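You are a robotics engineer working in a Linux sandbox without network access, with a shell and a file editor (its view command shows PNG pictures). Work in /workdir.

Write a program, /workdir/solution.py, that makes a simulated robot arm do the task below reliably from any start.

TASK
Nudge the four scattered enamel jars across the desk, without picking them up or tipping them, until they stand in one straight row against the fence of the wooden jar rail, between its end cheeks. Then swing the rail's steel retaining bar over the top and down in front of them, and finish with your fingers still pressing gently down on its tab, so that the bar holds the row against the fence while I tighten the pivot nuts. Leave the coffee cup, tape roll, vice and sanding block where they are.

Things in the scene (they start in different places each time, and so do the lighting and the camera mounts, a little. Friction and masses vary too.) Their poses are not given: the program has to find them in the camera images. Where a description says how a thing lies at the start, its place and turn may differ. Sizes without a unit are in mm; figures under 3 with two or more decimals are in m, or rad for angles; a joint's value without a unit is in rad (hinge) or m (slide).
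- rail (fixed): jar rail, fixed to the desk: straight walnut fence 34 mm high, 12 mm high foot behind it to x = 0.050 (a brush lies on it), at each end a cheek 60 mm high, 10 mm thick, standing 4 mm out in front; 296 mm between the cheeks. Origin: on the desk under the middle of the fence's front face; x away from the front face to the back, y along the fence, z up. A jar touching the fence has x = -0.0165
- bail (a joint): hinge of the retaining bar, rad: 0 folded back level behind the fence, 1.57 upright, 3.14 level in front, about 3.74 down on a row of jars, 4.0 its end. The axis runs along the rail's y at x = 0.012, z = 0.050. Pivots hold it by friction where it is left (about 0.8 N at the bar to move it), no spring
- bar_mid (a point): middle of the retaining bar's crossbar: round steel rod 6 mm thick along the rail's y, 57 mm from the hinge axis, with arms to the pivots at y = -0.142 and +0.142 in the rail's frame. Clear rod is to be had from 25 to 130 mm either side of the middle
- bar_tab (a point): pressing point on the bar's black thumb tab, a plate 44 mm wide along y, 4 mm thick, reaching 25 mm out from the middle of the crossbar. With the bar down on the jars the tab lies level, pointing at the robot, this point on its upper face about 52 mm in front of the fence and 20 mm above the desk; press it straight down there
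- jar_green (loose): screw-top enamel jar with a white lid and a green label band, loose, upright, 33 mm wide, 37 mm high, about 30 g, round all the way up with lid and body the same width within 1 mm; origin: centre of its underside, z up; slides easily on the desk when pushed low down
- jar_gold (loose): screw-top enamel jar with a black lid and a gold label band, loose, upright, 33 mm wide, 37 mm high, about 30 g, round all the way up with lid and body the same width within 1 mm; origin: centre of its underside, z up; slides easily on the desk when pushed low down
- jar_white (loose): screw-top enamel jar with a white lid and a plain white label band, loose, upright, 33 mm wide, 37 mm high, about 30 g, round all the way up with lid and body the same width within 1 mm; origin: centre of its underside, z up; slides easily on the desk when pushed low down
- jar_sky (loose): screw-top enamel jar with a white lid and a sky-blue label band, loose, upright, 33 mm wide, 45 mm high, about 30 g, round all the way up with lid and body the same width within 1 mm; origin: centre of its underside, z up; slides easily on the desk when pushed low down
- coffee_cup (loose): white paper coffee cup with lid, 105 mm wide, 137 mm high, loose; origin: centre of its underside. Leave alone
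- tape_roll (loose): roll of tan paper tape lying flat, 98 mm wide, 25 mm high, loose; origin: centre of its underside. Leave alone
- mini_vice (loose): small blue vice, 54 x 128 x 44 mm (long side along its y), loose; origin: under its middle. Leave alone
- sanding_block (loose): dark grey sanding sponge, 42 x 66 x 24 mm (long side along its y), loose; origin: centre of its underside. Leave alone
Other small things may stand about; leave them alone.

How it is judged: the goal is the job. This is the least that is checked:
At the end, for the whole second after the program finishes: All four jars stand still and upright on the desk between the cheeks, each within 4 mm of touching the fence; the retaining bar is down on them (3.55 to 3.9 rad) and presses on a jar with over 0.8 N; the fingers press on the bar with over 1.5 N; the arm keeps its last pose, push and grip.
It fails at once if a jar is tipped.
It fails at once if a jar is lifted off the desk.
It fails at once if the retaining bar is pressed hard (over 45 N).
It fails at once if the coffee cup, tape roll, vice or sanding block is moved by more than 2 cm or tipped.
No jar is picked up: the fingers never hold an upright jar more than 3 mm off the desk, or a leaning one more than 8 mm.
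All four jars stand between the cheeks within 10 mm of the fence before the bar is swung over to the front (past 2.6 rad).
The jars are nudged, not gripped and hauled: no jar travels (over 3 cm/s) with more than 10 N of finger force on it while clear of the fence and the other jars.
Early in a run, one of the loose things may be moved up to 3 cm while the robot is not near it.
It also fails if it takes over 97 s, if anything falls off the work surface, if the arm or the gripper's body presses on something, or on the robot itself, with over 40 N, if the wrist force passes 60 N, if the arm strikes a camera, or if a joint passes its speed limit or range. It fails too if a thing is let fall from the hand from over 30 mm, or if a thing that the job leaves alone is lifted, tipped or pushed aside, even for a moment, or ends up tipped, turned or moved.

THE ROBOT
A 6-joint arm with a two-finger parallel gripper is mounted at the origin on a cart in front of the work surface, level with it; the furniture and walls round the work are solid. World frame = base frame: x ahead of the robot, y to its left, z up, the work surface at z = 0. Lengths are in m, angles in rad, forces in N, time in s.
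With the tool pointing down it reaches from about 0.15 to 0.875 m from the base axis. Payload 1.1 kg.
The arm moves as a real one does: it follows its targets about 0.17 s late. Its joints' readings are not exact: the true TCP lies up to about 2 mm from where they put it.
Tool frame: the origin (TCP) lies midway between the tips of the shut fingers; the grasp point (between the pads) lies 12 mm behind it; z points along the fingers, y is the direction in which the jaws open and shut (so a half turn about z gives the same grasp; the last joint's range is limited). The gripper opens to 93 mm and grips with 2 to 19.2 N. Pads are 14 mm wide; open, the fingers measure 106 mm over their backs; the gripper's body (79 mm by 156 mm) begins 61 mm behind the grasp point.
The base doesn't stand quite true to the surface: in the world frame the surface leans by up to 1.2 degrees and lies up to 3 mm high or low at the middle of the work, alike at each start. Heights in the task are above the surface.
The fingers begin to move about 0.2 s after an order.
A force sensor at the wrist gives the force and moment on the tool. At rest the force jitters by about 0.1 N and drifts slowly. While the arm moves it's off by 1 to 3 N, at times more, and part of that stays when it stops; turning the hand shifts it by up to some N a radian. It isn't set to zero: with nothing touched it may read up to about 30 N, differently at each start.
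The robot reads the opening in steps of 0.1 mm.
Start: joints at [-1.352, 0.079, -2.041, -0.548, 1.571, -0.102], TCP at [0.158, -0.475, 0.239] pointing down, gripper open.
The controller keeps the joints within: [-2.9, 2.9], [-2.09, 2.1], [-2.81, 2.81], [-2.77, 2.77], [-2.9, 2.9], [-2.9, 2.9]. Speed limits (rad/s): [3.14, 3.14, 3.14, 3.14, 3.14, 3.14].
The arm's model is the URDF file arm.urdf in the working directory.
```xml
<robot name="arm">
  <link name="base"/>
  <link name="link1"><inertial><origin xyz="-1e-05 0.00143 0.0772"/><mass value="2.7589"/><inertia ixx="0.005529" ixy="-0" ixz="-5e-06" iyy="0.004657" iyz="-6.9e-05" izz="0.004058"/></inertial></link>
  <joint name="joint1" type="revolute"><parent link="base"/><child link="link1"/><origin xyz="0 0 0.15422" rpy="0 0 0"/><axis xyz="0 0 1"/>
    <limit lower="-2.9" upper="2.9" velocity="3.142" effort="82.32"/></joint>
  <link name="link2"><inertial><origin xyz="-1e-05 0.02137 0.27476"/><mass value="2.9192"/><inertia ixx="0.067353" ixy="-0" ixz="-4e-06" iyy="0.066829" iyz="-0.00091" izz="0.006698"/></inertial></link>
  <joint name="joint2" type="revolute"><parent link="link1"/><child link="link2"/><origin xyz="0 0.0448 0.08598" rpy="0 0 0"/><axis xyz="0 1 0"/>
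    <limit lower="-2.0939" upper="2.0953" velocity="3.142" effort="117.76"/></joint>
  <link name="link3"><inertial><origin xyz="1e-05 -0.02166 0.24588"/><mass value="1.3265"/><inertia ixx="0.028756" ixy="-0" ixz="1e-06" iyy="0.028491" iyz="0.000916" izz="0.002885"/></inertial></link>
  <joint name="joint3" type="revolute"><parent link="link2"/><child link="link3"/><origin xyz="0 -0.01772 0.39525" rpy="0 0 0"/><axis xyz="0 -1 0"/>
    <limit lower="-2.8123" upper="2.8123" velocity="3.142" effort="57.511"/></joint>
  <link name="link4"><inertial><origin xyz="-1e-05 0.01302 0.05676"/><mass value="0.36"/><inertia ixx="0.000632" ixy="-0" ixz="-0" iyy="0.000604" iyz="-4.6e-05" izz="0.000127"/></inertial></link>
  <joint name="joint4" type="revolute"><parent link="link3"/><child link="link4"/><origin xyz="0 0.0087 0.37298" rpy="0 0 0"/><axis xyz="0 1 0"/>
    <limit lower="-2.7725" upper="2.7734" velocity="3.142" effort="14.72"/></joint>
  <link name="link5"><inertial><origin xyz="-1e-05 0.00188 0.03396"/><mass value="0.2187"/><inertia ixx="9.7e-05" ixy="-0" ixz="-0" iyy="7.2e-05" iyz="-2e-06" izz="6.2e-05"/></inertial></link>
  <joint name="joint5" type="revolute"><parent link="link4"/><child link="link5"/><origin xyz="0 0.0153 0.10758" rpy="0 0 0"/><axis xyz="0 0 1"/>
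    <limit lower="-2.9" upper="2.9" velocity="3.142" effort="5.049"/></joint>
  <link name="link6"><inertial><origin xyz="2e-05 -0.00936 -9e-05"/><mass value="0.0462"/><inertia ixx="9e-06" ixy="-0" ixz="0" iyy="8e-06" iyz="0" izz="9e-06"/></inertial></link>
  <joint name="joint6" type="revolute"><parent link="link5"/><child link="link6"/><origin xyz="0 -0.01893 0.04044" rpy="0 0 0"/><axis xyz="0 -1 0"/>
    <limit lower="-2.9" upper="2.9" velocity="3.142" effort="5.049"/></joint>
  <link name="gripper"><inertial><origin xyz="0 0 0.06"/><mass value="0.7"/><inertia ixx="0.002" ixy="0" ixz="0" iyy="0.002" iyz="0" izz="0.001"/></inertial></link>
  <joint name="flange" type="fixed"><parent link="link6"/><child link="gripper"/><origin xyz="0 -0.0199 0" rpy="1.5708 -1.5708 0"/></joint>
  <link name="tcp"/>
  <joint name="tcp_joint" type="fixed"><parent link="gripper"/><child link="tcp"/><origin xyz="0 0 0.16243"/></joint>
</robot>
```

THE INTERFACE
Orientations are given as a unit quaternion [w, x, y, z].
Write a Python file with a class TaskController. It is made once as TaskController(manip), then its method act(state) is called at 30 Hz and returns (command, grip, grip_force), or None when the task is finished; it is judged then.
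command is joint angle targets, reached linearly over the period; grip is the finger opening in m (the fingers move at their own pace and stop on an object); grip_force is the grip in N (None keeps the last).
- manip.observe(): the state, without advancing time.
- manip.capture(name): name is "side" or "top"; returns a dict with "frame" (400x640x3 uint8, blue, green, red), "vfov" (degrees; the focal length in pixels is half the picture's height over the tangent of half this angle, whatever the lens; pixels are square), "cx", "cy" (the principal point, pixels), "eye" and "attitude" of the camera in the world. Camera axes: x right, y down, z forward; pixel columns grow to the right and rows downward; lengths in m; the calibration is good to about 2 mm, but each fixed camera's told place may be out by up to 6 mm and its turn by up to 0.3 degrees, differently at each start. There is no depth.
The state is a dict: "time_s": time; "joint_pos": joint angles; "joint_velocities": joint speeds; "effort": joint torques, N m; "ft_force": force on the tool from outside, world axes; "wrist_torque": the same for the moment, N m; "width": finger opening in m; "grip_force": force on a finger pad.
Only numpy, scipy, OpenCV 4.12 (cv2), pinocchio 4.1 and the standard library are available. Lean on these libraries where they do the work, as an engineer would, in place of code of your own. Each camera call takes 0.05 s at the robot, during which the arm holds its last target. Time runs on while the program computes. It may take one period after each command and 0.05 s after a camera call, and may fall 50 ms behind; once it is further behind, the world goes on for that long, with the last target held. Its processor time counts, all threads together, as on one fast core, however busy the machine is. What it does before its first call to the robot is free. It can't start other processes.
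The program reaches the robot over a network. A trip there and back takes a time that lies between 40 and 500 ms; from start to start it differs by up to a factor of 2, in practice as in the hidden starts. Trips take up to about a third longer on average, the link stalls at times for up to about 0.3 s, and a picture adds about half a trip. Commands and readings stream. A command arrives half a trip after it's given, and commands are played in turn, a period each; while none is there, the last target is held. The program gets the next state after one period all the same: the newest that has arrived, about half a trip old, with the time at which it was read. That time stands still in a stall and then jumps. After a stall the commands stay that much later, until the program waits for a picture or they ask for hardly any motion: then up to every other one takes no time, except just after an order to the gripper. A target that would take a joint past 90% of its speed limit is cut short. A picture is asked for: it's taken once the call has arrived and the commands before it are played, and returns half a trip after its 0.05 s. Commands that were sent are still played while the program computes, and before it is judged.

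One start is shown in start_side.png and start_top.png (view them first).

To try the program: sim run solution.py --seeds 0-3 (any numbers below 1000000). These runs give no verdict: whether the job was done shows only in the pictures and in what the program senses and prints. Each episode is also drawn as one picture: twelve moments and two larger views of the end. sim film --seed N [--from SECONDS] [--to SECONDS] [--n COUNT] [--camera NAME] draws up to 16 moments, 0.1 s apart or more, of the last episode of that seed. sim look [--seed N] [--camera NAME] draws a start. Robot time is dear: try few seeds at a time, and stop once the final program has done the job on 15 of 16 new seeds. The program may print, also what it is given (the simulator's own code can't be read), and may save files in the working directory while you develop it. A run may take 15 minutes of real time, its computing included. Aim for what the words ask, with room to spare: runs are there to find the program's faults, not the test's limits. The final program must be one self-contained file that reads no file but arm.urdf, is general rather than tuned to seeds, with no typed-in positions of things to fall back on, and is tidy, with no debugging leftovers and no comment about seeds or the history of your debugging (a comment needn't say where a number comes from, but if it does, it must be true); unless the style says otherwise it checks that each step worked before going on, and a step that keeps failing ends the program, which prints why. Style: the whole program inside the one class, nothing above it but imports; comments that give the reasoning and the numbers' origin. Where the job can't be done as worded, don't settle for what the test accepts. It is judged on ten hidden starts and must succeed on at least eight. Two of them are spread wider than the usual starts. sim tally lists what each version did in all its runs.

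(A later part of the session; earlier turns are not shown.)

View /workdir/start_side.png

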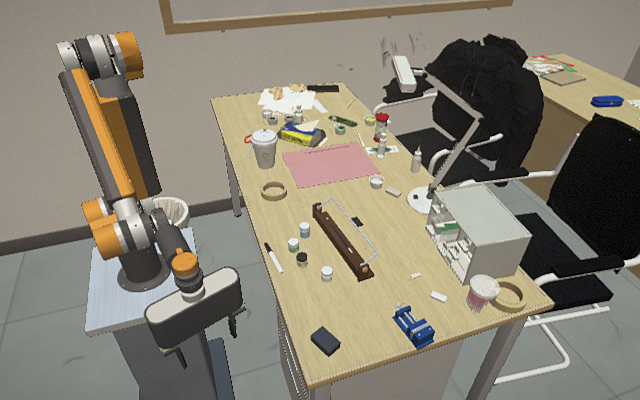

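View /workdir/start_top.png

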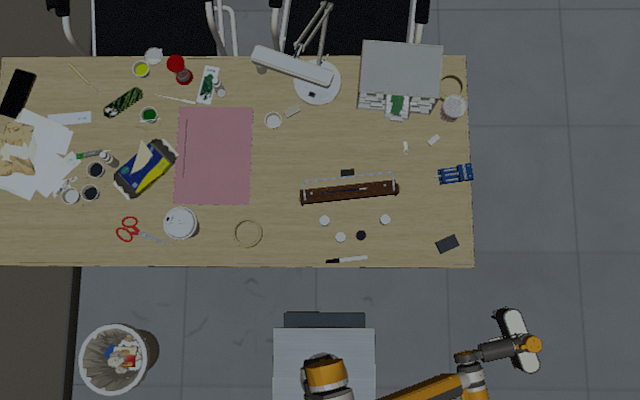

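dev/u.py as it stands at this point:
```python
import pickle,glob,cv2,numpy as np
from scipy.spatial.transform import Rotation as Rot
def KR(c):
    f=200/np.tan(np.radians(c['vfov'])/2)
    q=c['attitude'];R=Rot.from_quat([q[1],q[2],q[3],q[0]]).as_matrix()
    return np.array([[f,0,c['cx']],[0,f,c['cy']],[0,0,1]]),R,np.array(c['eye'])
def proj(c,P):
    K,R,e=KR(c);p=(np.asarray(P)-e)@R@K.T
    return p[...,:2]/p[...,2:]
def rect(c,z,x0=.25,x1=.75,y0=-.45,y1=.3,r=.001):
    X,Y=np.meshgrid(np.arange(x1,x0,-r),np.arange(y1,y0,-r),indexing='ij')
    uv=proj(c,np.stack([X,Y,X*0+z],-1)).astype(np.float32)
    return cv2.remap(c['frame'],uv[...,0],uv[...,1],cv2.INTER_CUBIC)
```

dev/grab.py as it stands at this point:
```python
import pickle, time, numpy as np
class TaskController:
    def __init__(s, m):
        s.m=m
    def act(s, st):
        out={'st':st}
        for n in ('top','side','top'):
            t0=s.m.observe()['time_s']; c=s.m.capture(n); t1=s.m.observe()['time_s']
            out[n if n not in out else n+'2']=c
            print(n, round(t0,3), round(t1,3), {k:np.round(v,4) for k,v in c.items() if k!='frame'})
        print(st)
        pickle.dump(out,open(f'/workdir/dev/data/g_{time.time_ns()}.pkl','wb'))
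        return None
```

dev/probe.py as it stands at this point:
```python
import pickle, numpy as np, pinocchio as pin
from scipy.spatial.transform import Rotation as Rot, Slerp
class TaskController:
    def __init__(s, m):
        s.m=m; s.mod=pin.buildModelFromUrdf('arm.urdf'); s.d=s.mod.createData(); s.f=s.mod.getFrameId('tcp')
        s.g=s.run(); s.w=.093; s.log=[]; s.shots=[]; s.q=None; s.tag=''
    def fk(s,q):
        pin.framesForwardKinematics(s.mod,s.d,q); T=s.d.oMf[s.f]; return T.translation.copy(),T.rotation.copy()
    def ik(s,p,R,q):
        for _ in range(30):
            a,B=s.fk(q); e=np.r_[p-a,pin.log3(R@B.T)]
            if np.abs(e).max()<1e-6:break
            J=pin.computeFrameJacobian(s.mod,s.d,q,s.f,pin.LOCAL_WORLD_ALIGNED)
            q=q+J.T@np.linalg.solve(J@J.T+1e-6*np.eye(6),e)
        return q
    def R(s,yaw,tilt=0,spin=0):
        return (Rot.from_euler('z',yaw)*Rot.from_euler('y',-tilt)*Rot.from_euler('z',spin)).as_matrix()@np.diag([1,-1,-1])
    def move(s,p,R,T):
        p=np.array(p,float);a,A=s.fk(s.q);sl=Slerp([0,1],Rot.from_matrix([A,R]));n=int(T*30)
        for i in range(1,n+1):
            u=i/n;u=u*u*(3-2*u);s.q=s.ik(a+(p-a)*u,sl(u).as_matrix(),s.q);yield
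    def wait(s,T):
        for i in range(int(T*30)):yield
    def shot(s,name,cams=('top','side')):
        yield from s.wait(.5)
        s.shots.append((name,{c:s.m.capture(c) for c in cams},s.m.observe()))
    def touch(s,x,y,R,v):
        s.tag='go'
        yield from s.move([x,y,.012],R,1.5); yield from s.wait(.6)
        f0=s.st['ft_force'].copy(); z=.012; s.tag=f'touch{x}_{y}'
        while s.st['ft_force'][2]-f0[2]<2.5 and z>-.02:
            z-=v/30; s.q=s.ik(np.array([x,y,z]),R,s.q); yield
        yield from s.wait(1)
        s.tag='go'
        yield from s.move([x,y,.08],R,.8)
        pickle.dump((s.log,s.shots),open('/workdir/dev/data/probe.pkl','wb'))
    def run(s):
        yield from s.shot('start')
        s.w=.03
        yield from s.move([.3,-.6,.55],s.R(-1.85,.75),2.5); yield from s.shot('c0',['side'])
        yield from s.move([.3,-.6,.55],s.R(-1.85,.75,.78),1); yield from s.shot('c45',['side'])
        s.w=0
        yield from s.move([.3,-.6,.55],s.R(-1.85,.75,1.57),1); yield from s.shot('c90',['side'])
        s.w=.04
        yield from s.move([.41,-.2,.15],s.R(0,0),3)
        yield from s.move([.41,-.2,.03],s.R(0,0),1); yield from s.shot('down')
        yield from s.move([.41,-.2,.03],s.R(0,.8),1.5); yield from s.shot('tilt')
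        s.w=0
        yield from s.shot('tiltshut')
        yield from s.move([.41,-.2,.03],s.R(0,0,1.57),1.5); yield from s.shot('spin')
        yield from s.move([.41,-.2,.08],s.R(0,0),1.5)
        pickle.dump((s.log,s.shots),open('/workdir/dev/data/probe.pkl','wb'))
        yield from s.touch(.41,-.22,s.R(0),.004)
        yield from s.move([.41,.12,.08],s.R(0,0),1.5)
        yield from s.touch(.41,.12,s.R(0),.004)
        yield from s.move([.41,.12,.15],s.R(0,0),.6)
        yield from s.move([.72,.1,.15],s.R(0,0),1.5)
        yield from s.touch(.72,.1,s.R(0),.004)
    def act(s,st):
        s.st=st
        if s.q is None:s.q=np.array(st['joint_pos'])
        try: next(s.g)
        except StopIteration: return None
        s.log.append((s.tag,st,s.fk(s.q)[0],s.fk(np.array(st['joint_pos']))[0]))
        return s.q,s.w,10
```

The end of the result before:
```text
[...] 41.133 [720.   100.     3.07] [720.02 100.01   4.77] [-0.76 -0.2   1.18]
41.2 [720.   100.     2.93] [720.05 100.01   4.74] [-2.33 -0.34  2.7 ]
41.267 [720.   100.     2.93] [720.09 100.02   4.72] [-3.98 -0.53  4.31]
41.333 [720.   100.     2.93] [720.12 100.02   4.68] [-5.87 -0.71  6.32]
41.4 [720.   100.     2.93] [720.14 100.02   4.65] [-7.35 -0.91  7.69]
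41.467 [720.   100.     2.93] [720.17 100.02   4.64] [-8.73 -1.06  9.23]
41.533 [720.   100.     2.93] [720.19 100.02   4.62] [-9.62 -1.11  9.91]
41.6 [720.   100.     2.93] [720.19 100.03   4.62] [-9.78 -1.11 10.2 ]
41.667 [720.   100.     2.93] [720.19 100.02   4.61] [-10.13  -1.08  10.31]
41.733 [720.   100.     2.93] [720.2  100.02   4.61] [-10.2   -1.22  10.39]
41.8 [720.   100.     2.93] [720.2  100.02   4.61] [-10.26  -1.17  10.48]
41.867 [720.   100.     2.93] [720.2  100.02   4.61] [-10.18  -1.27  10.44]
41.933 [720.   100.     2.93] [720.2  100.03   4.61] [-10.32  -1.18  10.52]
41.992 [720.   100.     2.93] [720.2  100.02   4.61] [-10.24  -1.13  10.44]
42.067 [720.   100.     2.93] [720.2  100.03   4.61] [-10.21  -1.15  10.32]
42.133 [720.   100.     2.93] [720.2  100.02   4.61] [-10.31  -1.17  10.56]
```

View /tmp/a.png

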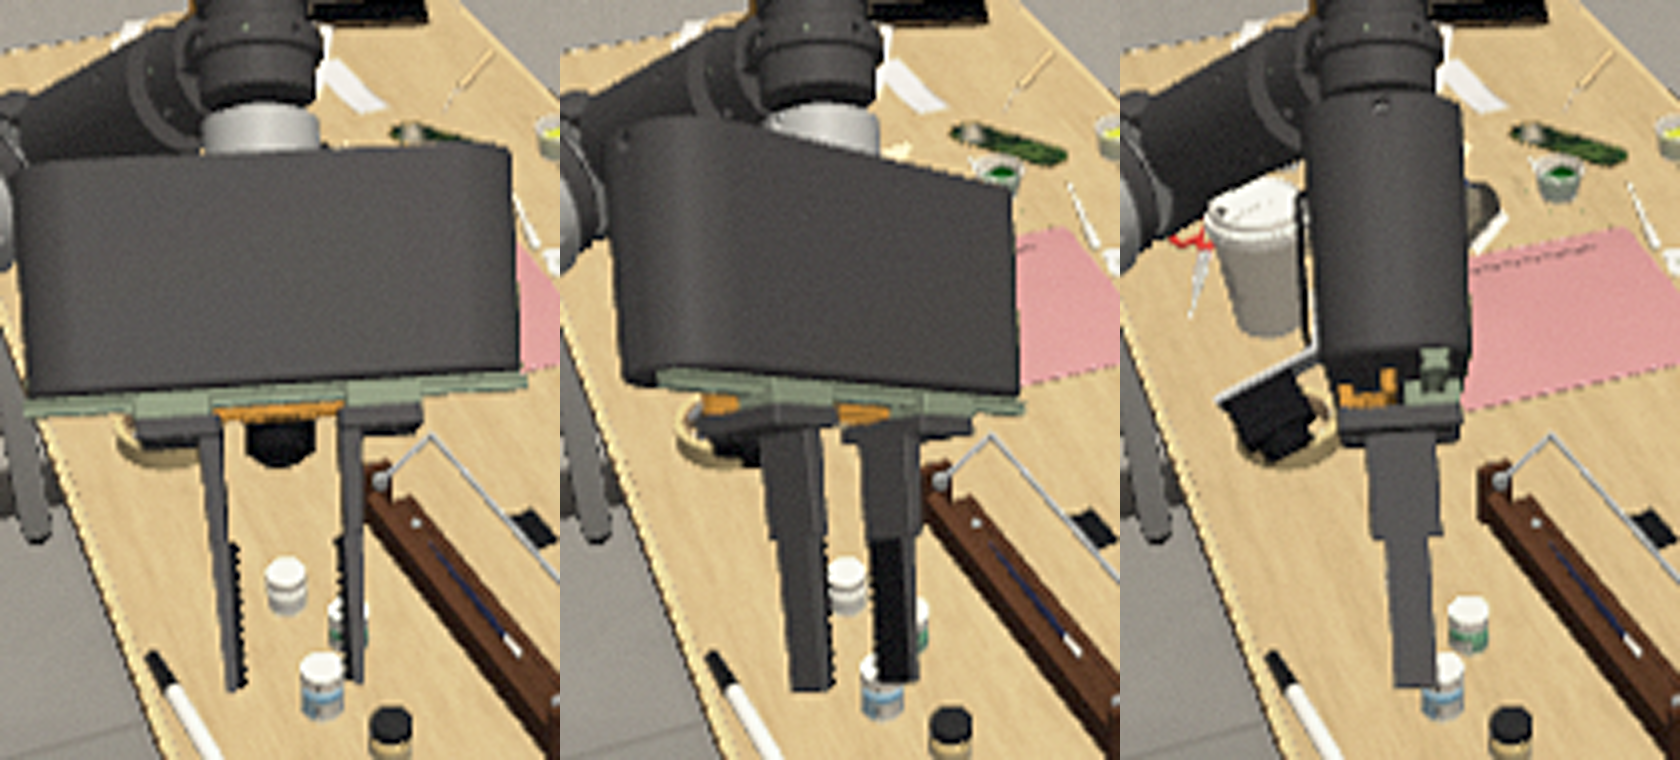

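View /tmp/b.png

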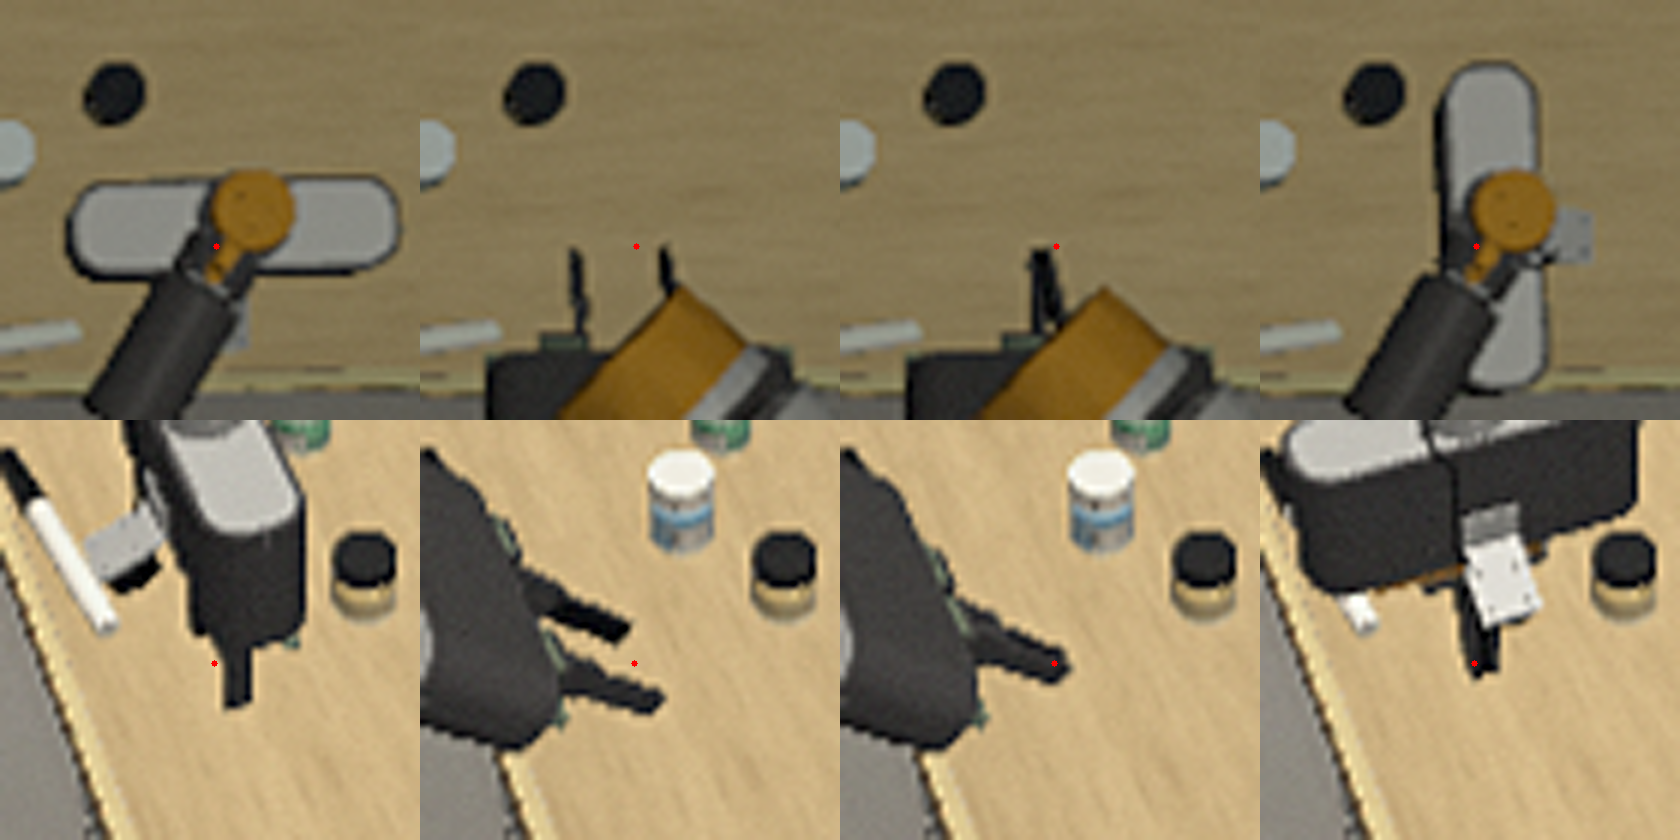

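```bash
cd /workdir; python3 - <<'E'
import sys;sys.path.insert(0,'/workdir/dev')
from u import *
log,shots=pickle.load(open('/workdir/dev/data/probe.pkl','rb'))
S={n:(c,st) for n,c,st in shots}
t=[]
c=S['c0'][0]['side'];u,v=proj(c,[.3,-.6,.55]).astype(int)
from scipy.spatial.transform import Rotation as Rot
R=(Rot.from_euler('z',-1.85)*Rot.from_euler('y',-.75)).as_matrix()@np.diag([1,-1,-1])
for n in ['c0','c90']:
  c=S[n][0]['side']
  im=cv2.resize(c['frame'][0:260,u-90:u+90],None,fx=4,fy=4,interpolation=cv2.INTER_CUBIC)
  for k in range(0,28):
    p=(proj(c,np.array([.3,-.6,.55])-R[:,2]*k*.01)-[u-90,0]+.5)*4
    cv2.circle(im,tuple(p.astype(int)),2,(0,0,255),-1)
    if k%2==0: cv2.putText(im,str(k*10),tuple(p.astype(int)+[5,3]),0,.4,(0,255,0))
  t.append(im)
cv2.imwrite('/tmp/a.png',np.hstack(t))
fs=sorted(glob.glob('dev/data/g_*'))
rows=[]
for f in fs:
    d=pickle.load(open(f,'rb'))
    im=d['side']['frame']
    m=(im[...,2]>im[...,1]*1.4)&(im[...,2]<130)&(im[...,2]>40);m[:170]=0;m[:,:270]=0;m[:,420:]=0
    ys,xs=np.nonzero(m);cy,cx=int(np.median(ys)),int(np.median(xs))
    rows.append(cv2.resize(im[cy-55:cy+55,cx-45:cx+45],None,fx=9,fy=9,interpolation=cv2.INTER_LANCZOS4))
cv2.imwrite('/tmp/b.png',np.hstack(rows[:2]))
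# lamp head
d=S['start'][0]
def ray(c,uv):
    K,R,e=KR(c);r=R@np.linalg.solve(K,[*uv,1]);return e,r/np.linalg.norm(r)
cv2.imwrite('/tmp/c.png',np.hstack([d['top']['frame'],d['side']['frame']]))
E
```

View /tmp/a.png

View /tmp/b.png

View /tmp/c.png

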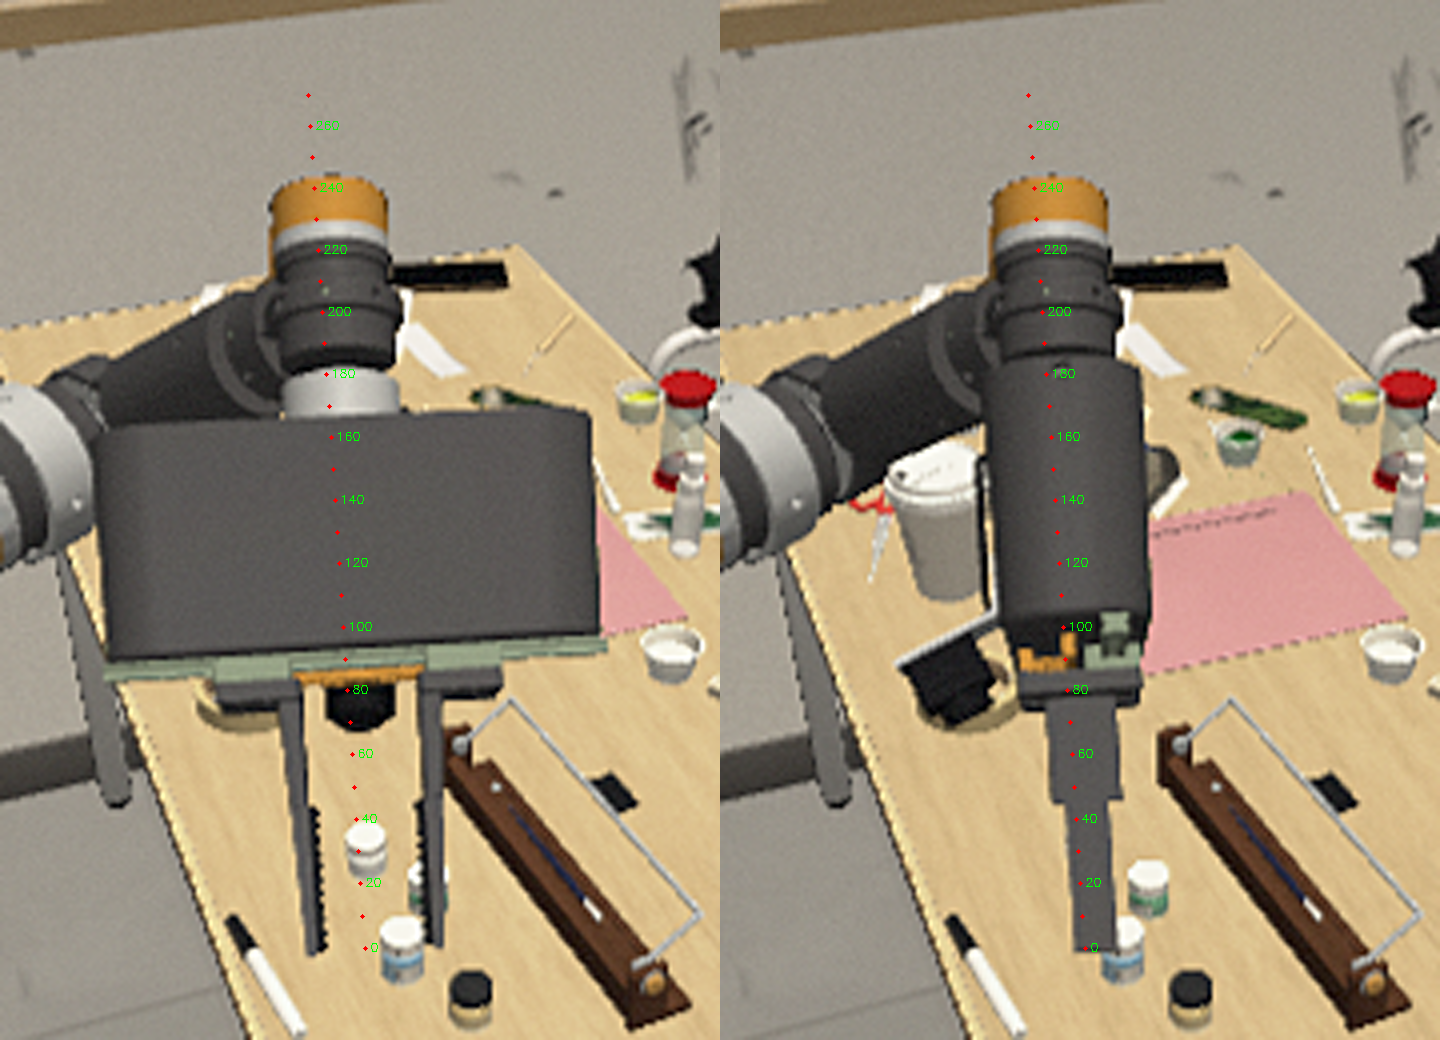

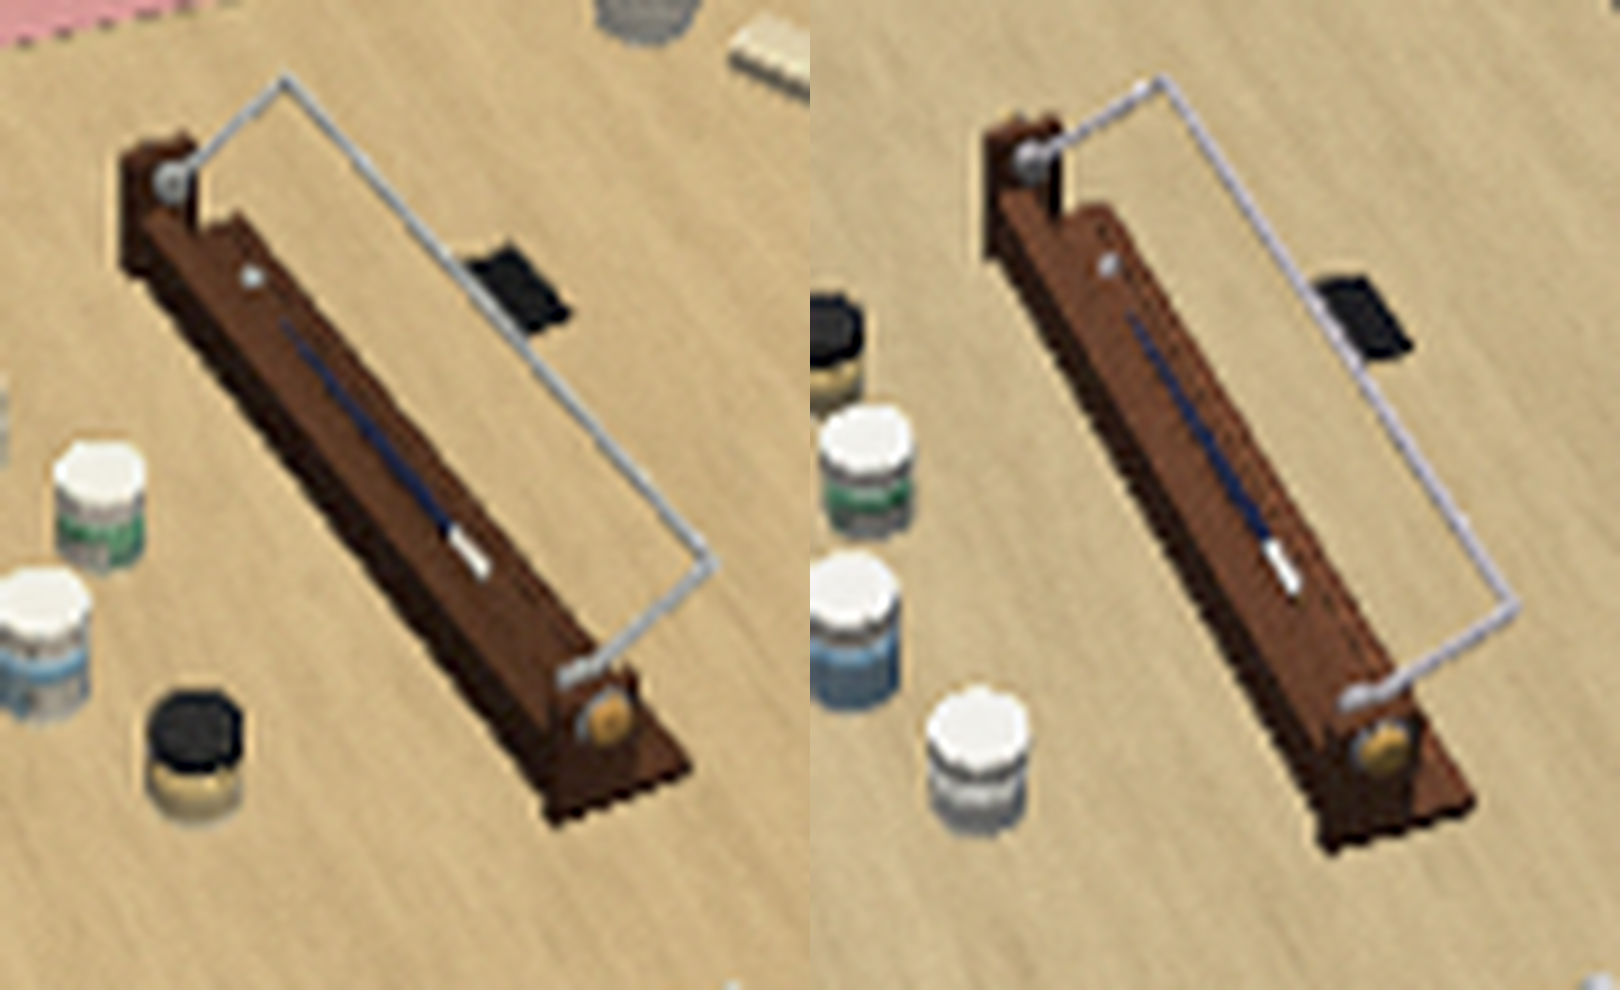

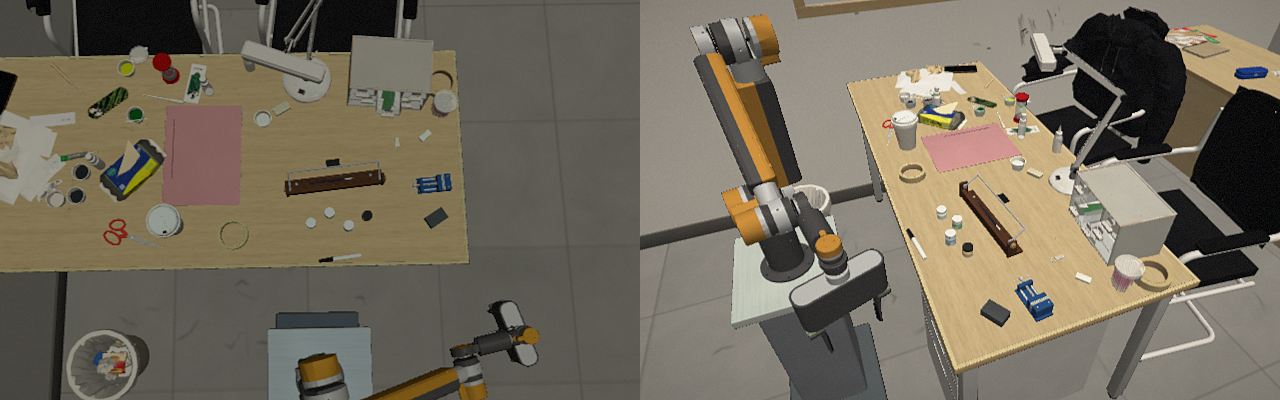

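```bash
cd /workdir; for s in $(seq 24 59); do for c in top side; do p=$(sim look --seed $s --camera $c | awk '{print $2}'); mv $p dev/looks/${c}_$s.png; done; done; python3 - <<'E'
import sys;sys.path.insert(0,'/workdir/dev')
from u import *
np.set_printoptions(precision=2,suppress=True,linewidth=200)
for s in range(0,60,2):
    im=cv2.imread(f'dev/looks/top_{s}.png').astype(float)
    roi=im[140:250,250:430];desk=np.median(roi.reshape(-1,3),0);r=cv2.GaussianBlur(roi/desk,(0,0),1.2)
    rail=(r[...,2]>1.3*r[...,1])&(r[...,1]<.7)
    e=cv2.erode(r[...,0],np.ones((5,5)));i=np.unravel_index(e.argmax(),e.shape)
    e=cv2.dilate(r[...,2],np.ones((5,5)));j=np.unravel_index(e.argmin(),e.shape)
    c=im[315:360,505:560].reshape(-1,3)/desk; k=c[:,2]-c[:,0]>.35
    print(s,desk,'rail',rail.sum(),np.median(r[rail],0),'white',r[i],'black',r[j],'cap',k.sum(),np.median(c[k],0))
log,shots=pickle.load(open('/workdir/dev/data/probe.pkl','rb'))
for l in log[640:680:3]+log[780:900:4]: print(l[0],round(l[1]['time_s'],2),(l[2]*1e3),(l[3]*1e3),l[1]['ft_force'])
ims=[cv2.imread(f'dev/looks/top_{s}.png')[130:280,230:480] for s in range(24,60)]
M=np.vstack([np.hstack(ims[i*6:i*6+6]) for i in range(6)])
cv2.imwrite('/tmp/a.png',cv2.resize(M,None,fx=1.25,fy=1.25,interpolation=cv2.INTER_CUBIC))
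E
```

View /tmp/a.png

```text
0 [ 87. 117. 129.] rail 1002 [0.27 0.34 0.5 ] white [1.8  1.39 1.27] black [0.34 0.25 0.23] cap 273 [0.31 0.79 0.98]
2 [ 88. 119. 131.] rail 974 [0.26 0.3  0.45] white [1.71 1.28 1.14] black [0.31 0.21 0.18] cap 260 [0.28 0.78 0.98]
4 [ 86. 110. 117.] rail 1077 [0.24 0.29 0.45] white [1.6  1.25 1.13] black [0.26 0.19 0.17] cap 268 [0.34 0.94 1.2 ]
6 [ 84. 107. 114.] rail 0 [nan nan nan] white [1.56 1.24 1.14] black [0.41 0.35 0.35] cap 240 [0.42 0.88 1.09]
8 [ 82. 115. 121.] rail 1090 [0.28 0.29 0.46] white [1.8  1.24 1.13] black [0.32 0.2  0.17] cap 257 [0.34 0.85 1.14]
10 [ 91. 123. 137.] rail 383 [0.32 0.36 0.48] white [1.8  1.32 1.14] black [0.82 0.4  0.23] cap 236 [0.43 0.85 1.02]
12 [ 84. 109. 118.] rail 939 [0.21 0.27 0.4 ] white [1.61 1.25 1.14] black [0.26 0.18 0.16] cap 241 [0.38 0.92 1.14]
14 [ 89. 120. 134.] rail 884 [0.24 0.32 0.44] white [1.73 1.35 1.18] black [0.82 0.37 0.15] cap 260 [0.38 0.85 1.03]
16 [ 95. 121. 128.] rail 1036 [0.25 0.31 0.47] white [1.58 1.24 1.13] black [0.3  0.21 0.19] cap 252 [0.34 0.88 1.12]
18 [ 81. 112. 124.] rail 937 [0.27 0.33 0.49] white [1.87 1.41 1.23] black [0.36 0.25 0.21] cap 254 [0.32 0.81 1.01]
20 [ 77. 104. 115.] rail 919 [0.24 0.3  0.43] white [1.78 1.38 1.25] black [0.27 0.18 0.16] cap 227 [0.39 0.8  0.97]
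22 [ 85. 108. 115.] rail 1007 [0.23 0.29 0.44] white [1.61 1.25 1.13] black [0.28 0.19 0.17] cap 253 [0.36 0.94 1.21]
24 [ 92. 119. 127.] rail 1072 [0.23 0.27 0.43] white [1.56 1.22 1.12] black [0.39 0.34 0.33] cap 264 [0.4  1.03 1.22]
26 [ 92. 118. 129.] rail 343 [0.3  0.35 0.46] white [1.57 1.24 1.12] black [0.37 0.31 0.3 ] cap 248 [0.46 0.96 1.16]
28 [ 84. 111. 121.] rail 1042 [0.22 0.29 0.44] white [1.62 1.25 1.14] black [0.28 0.19 0.17] cap 253 [0.32 0.82 1.01]
30 [ 83. 109. 120.] rail 864 [0.33 0.38 0.55] white [1.7  1.3  1.17] black [0.37 0.31 0.3 ] cap 247 [0.36 0.83 1.01]
32 [ 79. 103. 113.] rail 1063 [0.21 0.28 0.44] white [1.63 1.25 1.13] black [0.27 0.18 0.17] cap 256 [0.39 1.01 1.23]
34 [ 93. 117. 123.] rail 0 [nan nan nan] white [1.57 1.23 1.12] black [0.45 0.4  0.38] cap 243 [0.47 0.9  1.14]
36 [ 89. 112. 118.] rail 707 [0.36 0.4  0.54] white [1.57 1.23 1.12] black [0.38 0.33 0.32] cap 265 [0.37 0.96 1.22]
38 [ 79. 102. 109.] rail 678 [0.34 0.39 0.52] white [1.61 1.25 1.14] black [0.36 0.32 0.3 ] cap 271 [0.43 0.94 1.18]
40 [ 80. 102. 110.] rail 592 [0.31 0.36 0.48] white [1.59 1.25 1.13] black [0.36 0.31 0.3 ] cap 270 [0.35 0.88 1.11]
42 [ 85. 109. 117.] rail 15 [0.37 0.42 0.55] white [1.57 1.24 1.13] black [0.41 0.36 0.35] cap 89 [0.47 0.97 1.19]
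44 [ 75. 104. 113.] rail 1001 [0.25 0.28 0.43] white [1.81 1.28 1.14] black [0.3  0.19 0.17] cap 260 [0.27 0.8  1.04]
46 [ 89. 116. 123.] rail 940 [0.26 0.31 0.46] white [1.61 1.23 1.12] black [0.29 0.21 0.18] cap 262 [0.34 0.87 1.11]
48 [ 93. 123. 129.] rail 988 [0.25 0.28 0.43] white [1.67 1.24 1.13] black [0.79 0.33 0.12] cap 256 [0.31 0.86 1.14]
50 [ 85. 115. 129.] rail 1047 [0.27 0.33 0.5 ] white [1.77 1.37 1.25] black [1.02 0.45 0.19] cap 256 [0.29 0.79 0.99]
52 [ 85. 115. 127.] rail 957 [0.27 0.34 0.5 ] white [1.75 1.36 1.24] black [0.32 0.23 0.21] cap 264 [0.29 0.79 0.98]
54 [ 87. 111. 118.] rail 0 [nan nan nan] white [1.56 1.22 1.12] black [0.44 0.39 0.39] cap 247 [0.34 0.86 1.08]
56 [ 78. 104. 113.] rail 1021 [0.24 0.29 0.45] white [1.79 1.35 1.22] black [0.29 0.21 0.18] cap 252 [0.27 0.77 0.97]
58 [ 77. 104. 114.] rail 0 [nan nan nan] white [1.66 1.25 1.12] black [0.43 0.38 0.38] cap 215 [0.45 0.82 0.99]
touch0.41_-0.22 24.23 [ 410.   -220.      2.93] [ 410.  -220.     4.2] [ 2.49 -2.7  -3.09]
touch0.41_-0.22 24.33 [ 410.   -220.      2.53] [ 410.   -219.99    3.8 ] [ 2.55 -2.83 -3.07]
touch0.41_-0.22 24.43 [ 410.   -220.      2.13] [ 410.  -220.     3.4] [ 2.5  -2.75 -3.16]
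touch0.41_-0.22 24.53 [ 410.   -220.      1.73] [ 410.01 -219.99    3.  ] [ 2.47 -2.65 -3.19]
touch0.41_-0.22 24.63 [ 410.   -220.      1.33] [ 410.  -220.     2.6] [ 2.52 -2.63 -3.15]
touch0.41_-0.22 24.74 [ 410.   -220.      0.93] [ 410.01 -219.99    2.16] [ 2.76 -2.63 -3.13]
touch0.41_-0.22 24.83 [ 410.   -220.      0.53] [ 410.01 -220.      1.8 ] [ 2.46 -2.59 -3.15]
touch0.41_-0.22 24.93 [ 410.   -220.      0.13] [ 410.01 -220.      1.4 ] [ 2.54 -2.63 -3.12]
touch0.41_-0.22 25.03 [ 410.   -220.     -0.27] [ 410.01 -220.      1.  ] [ 2.65 -2.71 -3.15]
touch0.41_-0.22 25.13 [ 410.   -220.     -0.67] [ 410.01 -219.99    0.6 ] [ 2.58 -2.54 -3.06]
touch0.41_-0.22 25.23 [ 410.   -220.     -1.07] [ 410.   -219.99    0.2 ] [ 2.58 -2.72 -3.07]
touch0.41_-0.22 25.33 [ 410.   -220.     -1.47] [ 410.01 -219.99   -0.2 ] [ 2.67 -2.68 -3.02]
touch0.41_-0.22 25.43 [ 410.   -220.     -1.87] [ 410.   -219.99   -0.6 ] [ 2.61 -2.72 -2.9 ]
touch0.41_-0.22 25.53 [ 410.   -220.     -2.13] [ 410.03 -220.01   -0.95] [ 1.49 -1.93 -0.45]
go 28.9 [410.   120.    79.13] [409.63  98.37  80.55] [ 2.55 -2.67 -2.92]
go 29.03 [410.   120.    75.58] [409.4  114.15  80.45] [ 2.87 -2.53 -2.87]
go 29.17 [410.  120.   69.8] [409.5  118.67  79.54] [ 2.48 -2.52 -3.14]
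go 29.3 [410.   120.    62.37] [409.94 119.39  76.85] [ 2.35 -2.84 -3.2 ]
go 29.43 [410.   120.    53.87] [410.76 119.71  72.18] [ 2.61 -2.59 -3.1 ]
go 29.57 [410.   120.    44.87] [410.84 119.9   65.33] [ 2.98 -2.8  -3.23]
go 29.7 [410.   120.    35.94] [410.4  119.95  56.98] [ 2.89 -2.6  -3.39]
go 29.84 [410.   120.    27.65] [410.19 119.99  47.54] [ 2.82 -2.97 -2.94]
go 29.96 [410.   120.    20.58] [410.1 120.   39.7] [ 2.98 -2.6  -3.29]
go 30.1 [410.  120.   15.3] [409.91 119.98  30.61] [ 2.42 -2.46 -3.23]
go 30.23 [410.   120.    12.39] [409.42 119.9   22.96] [ 2.38 -2.67 -3.1 ]
go 30.37 [410. 120.  12.] [409.03 119.84  16.94] [ 2.87 -2.71 -3.1 ]
go 30.5 [410. 120.  12.] [409.46 119.91  13.42] [ 2.73 -2.7  -3.2 ]
go 30.63 [410. 120.  12.] [409.76 119.96  12.27] [ 2.77 -2.85 -3.08]
go 30.77 [410. 120.  12.] [409.99 120.    12.18] [ 2.41 -2.65 -3.27]
go 30.9 [410. 120.  12.] [410.04 120.01  12.14] [ 2.46 -2.73 -3.11]
touch0.41_0.12 31.03 [410.   120.    11.47] [410.03 120.01  12.08] [ 2.56 -2.7  -3.13]
touch0.41_0.12 31.17 [410.   120.    10.93] [410.02 120.01  12.01] [ 2.53 -2.65 -3.08]
touch0.41_0.12 31.3 [410.  120.   10.4] [410.03 120.01  11.66] [ 2.58 -2.77 -3.04]
touch0.41_0.12 31.43 [410.   120.     9.87] [410.   120.    11.12] [ 2.53 -2.82 -2.9 ]
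touch0.41_0.12 31.57 [410.   120.     9.33] [409.99 120.    10.58] [ 2.49 -2.8  -3.1 ]
touch0.41_0.12 31.7 [410.  120.    8.8] [410.   120.    10.06] [ 2.26 -2.87 -2.97]
touch0.41_0.12 31.83 [410.   120.     8.27] [410.   120.     9.53] [ 2.38 -2.6  -2.98]
touch0.41_0.12 31.97 [410.   120.     7.73] [410.   120.     8.99] [ 2.4  -2.6  -3.09]
touch0.41_0.12 32.1 [410.  120.    7.2] [410.   120.     8.46] [ 2.36 -2.73 -3.29]
touch0.41_0.12 32.23 [410.   120.     6.67] [410.   120.     7.93] [ 2.34 -2.86 -2.94]
touch0.41_0.12 32.37 [410.   120.     6.13] [410.  120.    7.4] [ 2.51 -2.65 -3.23]
touch0.41_0.12 32.5 [410.  120.    5.6] [410.   120.     6.86] [ 2.43 -2.75 -3.1 ]
touch0.41_0.12 32.63 [410.   120.     5.07] [410.   120.     6.33] [ 2.37 -2.8  -3.06]
touch0.41_0.12 32.77 [410.   120.     4.53] [410.  120.    5.8] [ 2.22 -2.64 -2.94]
numpy/_core/fromnumeric.py:3860: RuntimeWarning: Mean of empty slice.
  return _methods._mean(a, axis=axis, dtype=dtype,
numpy/_core/_methods.py:136: RuntimeWarning: invalid value encountered in divide
  ret = um.true_divide(
```

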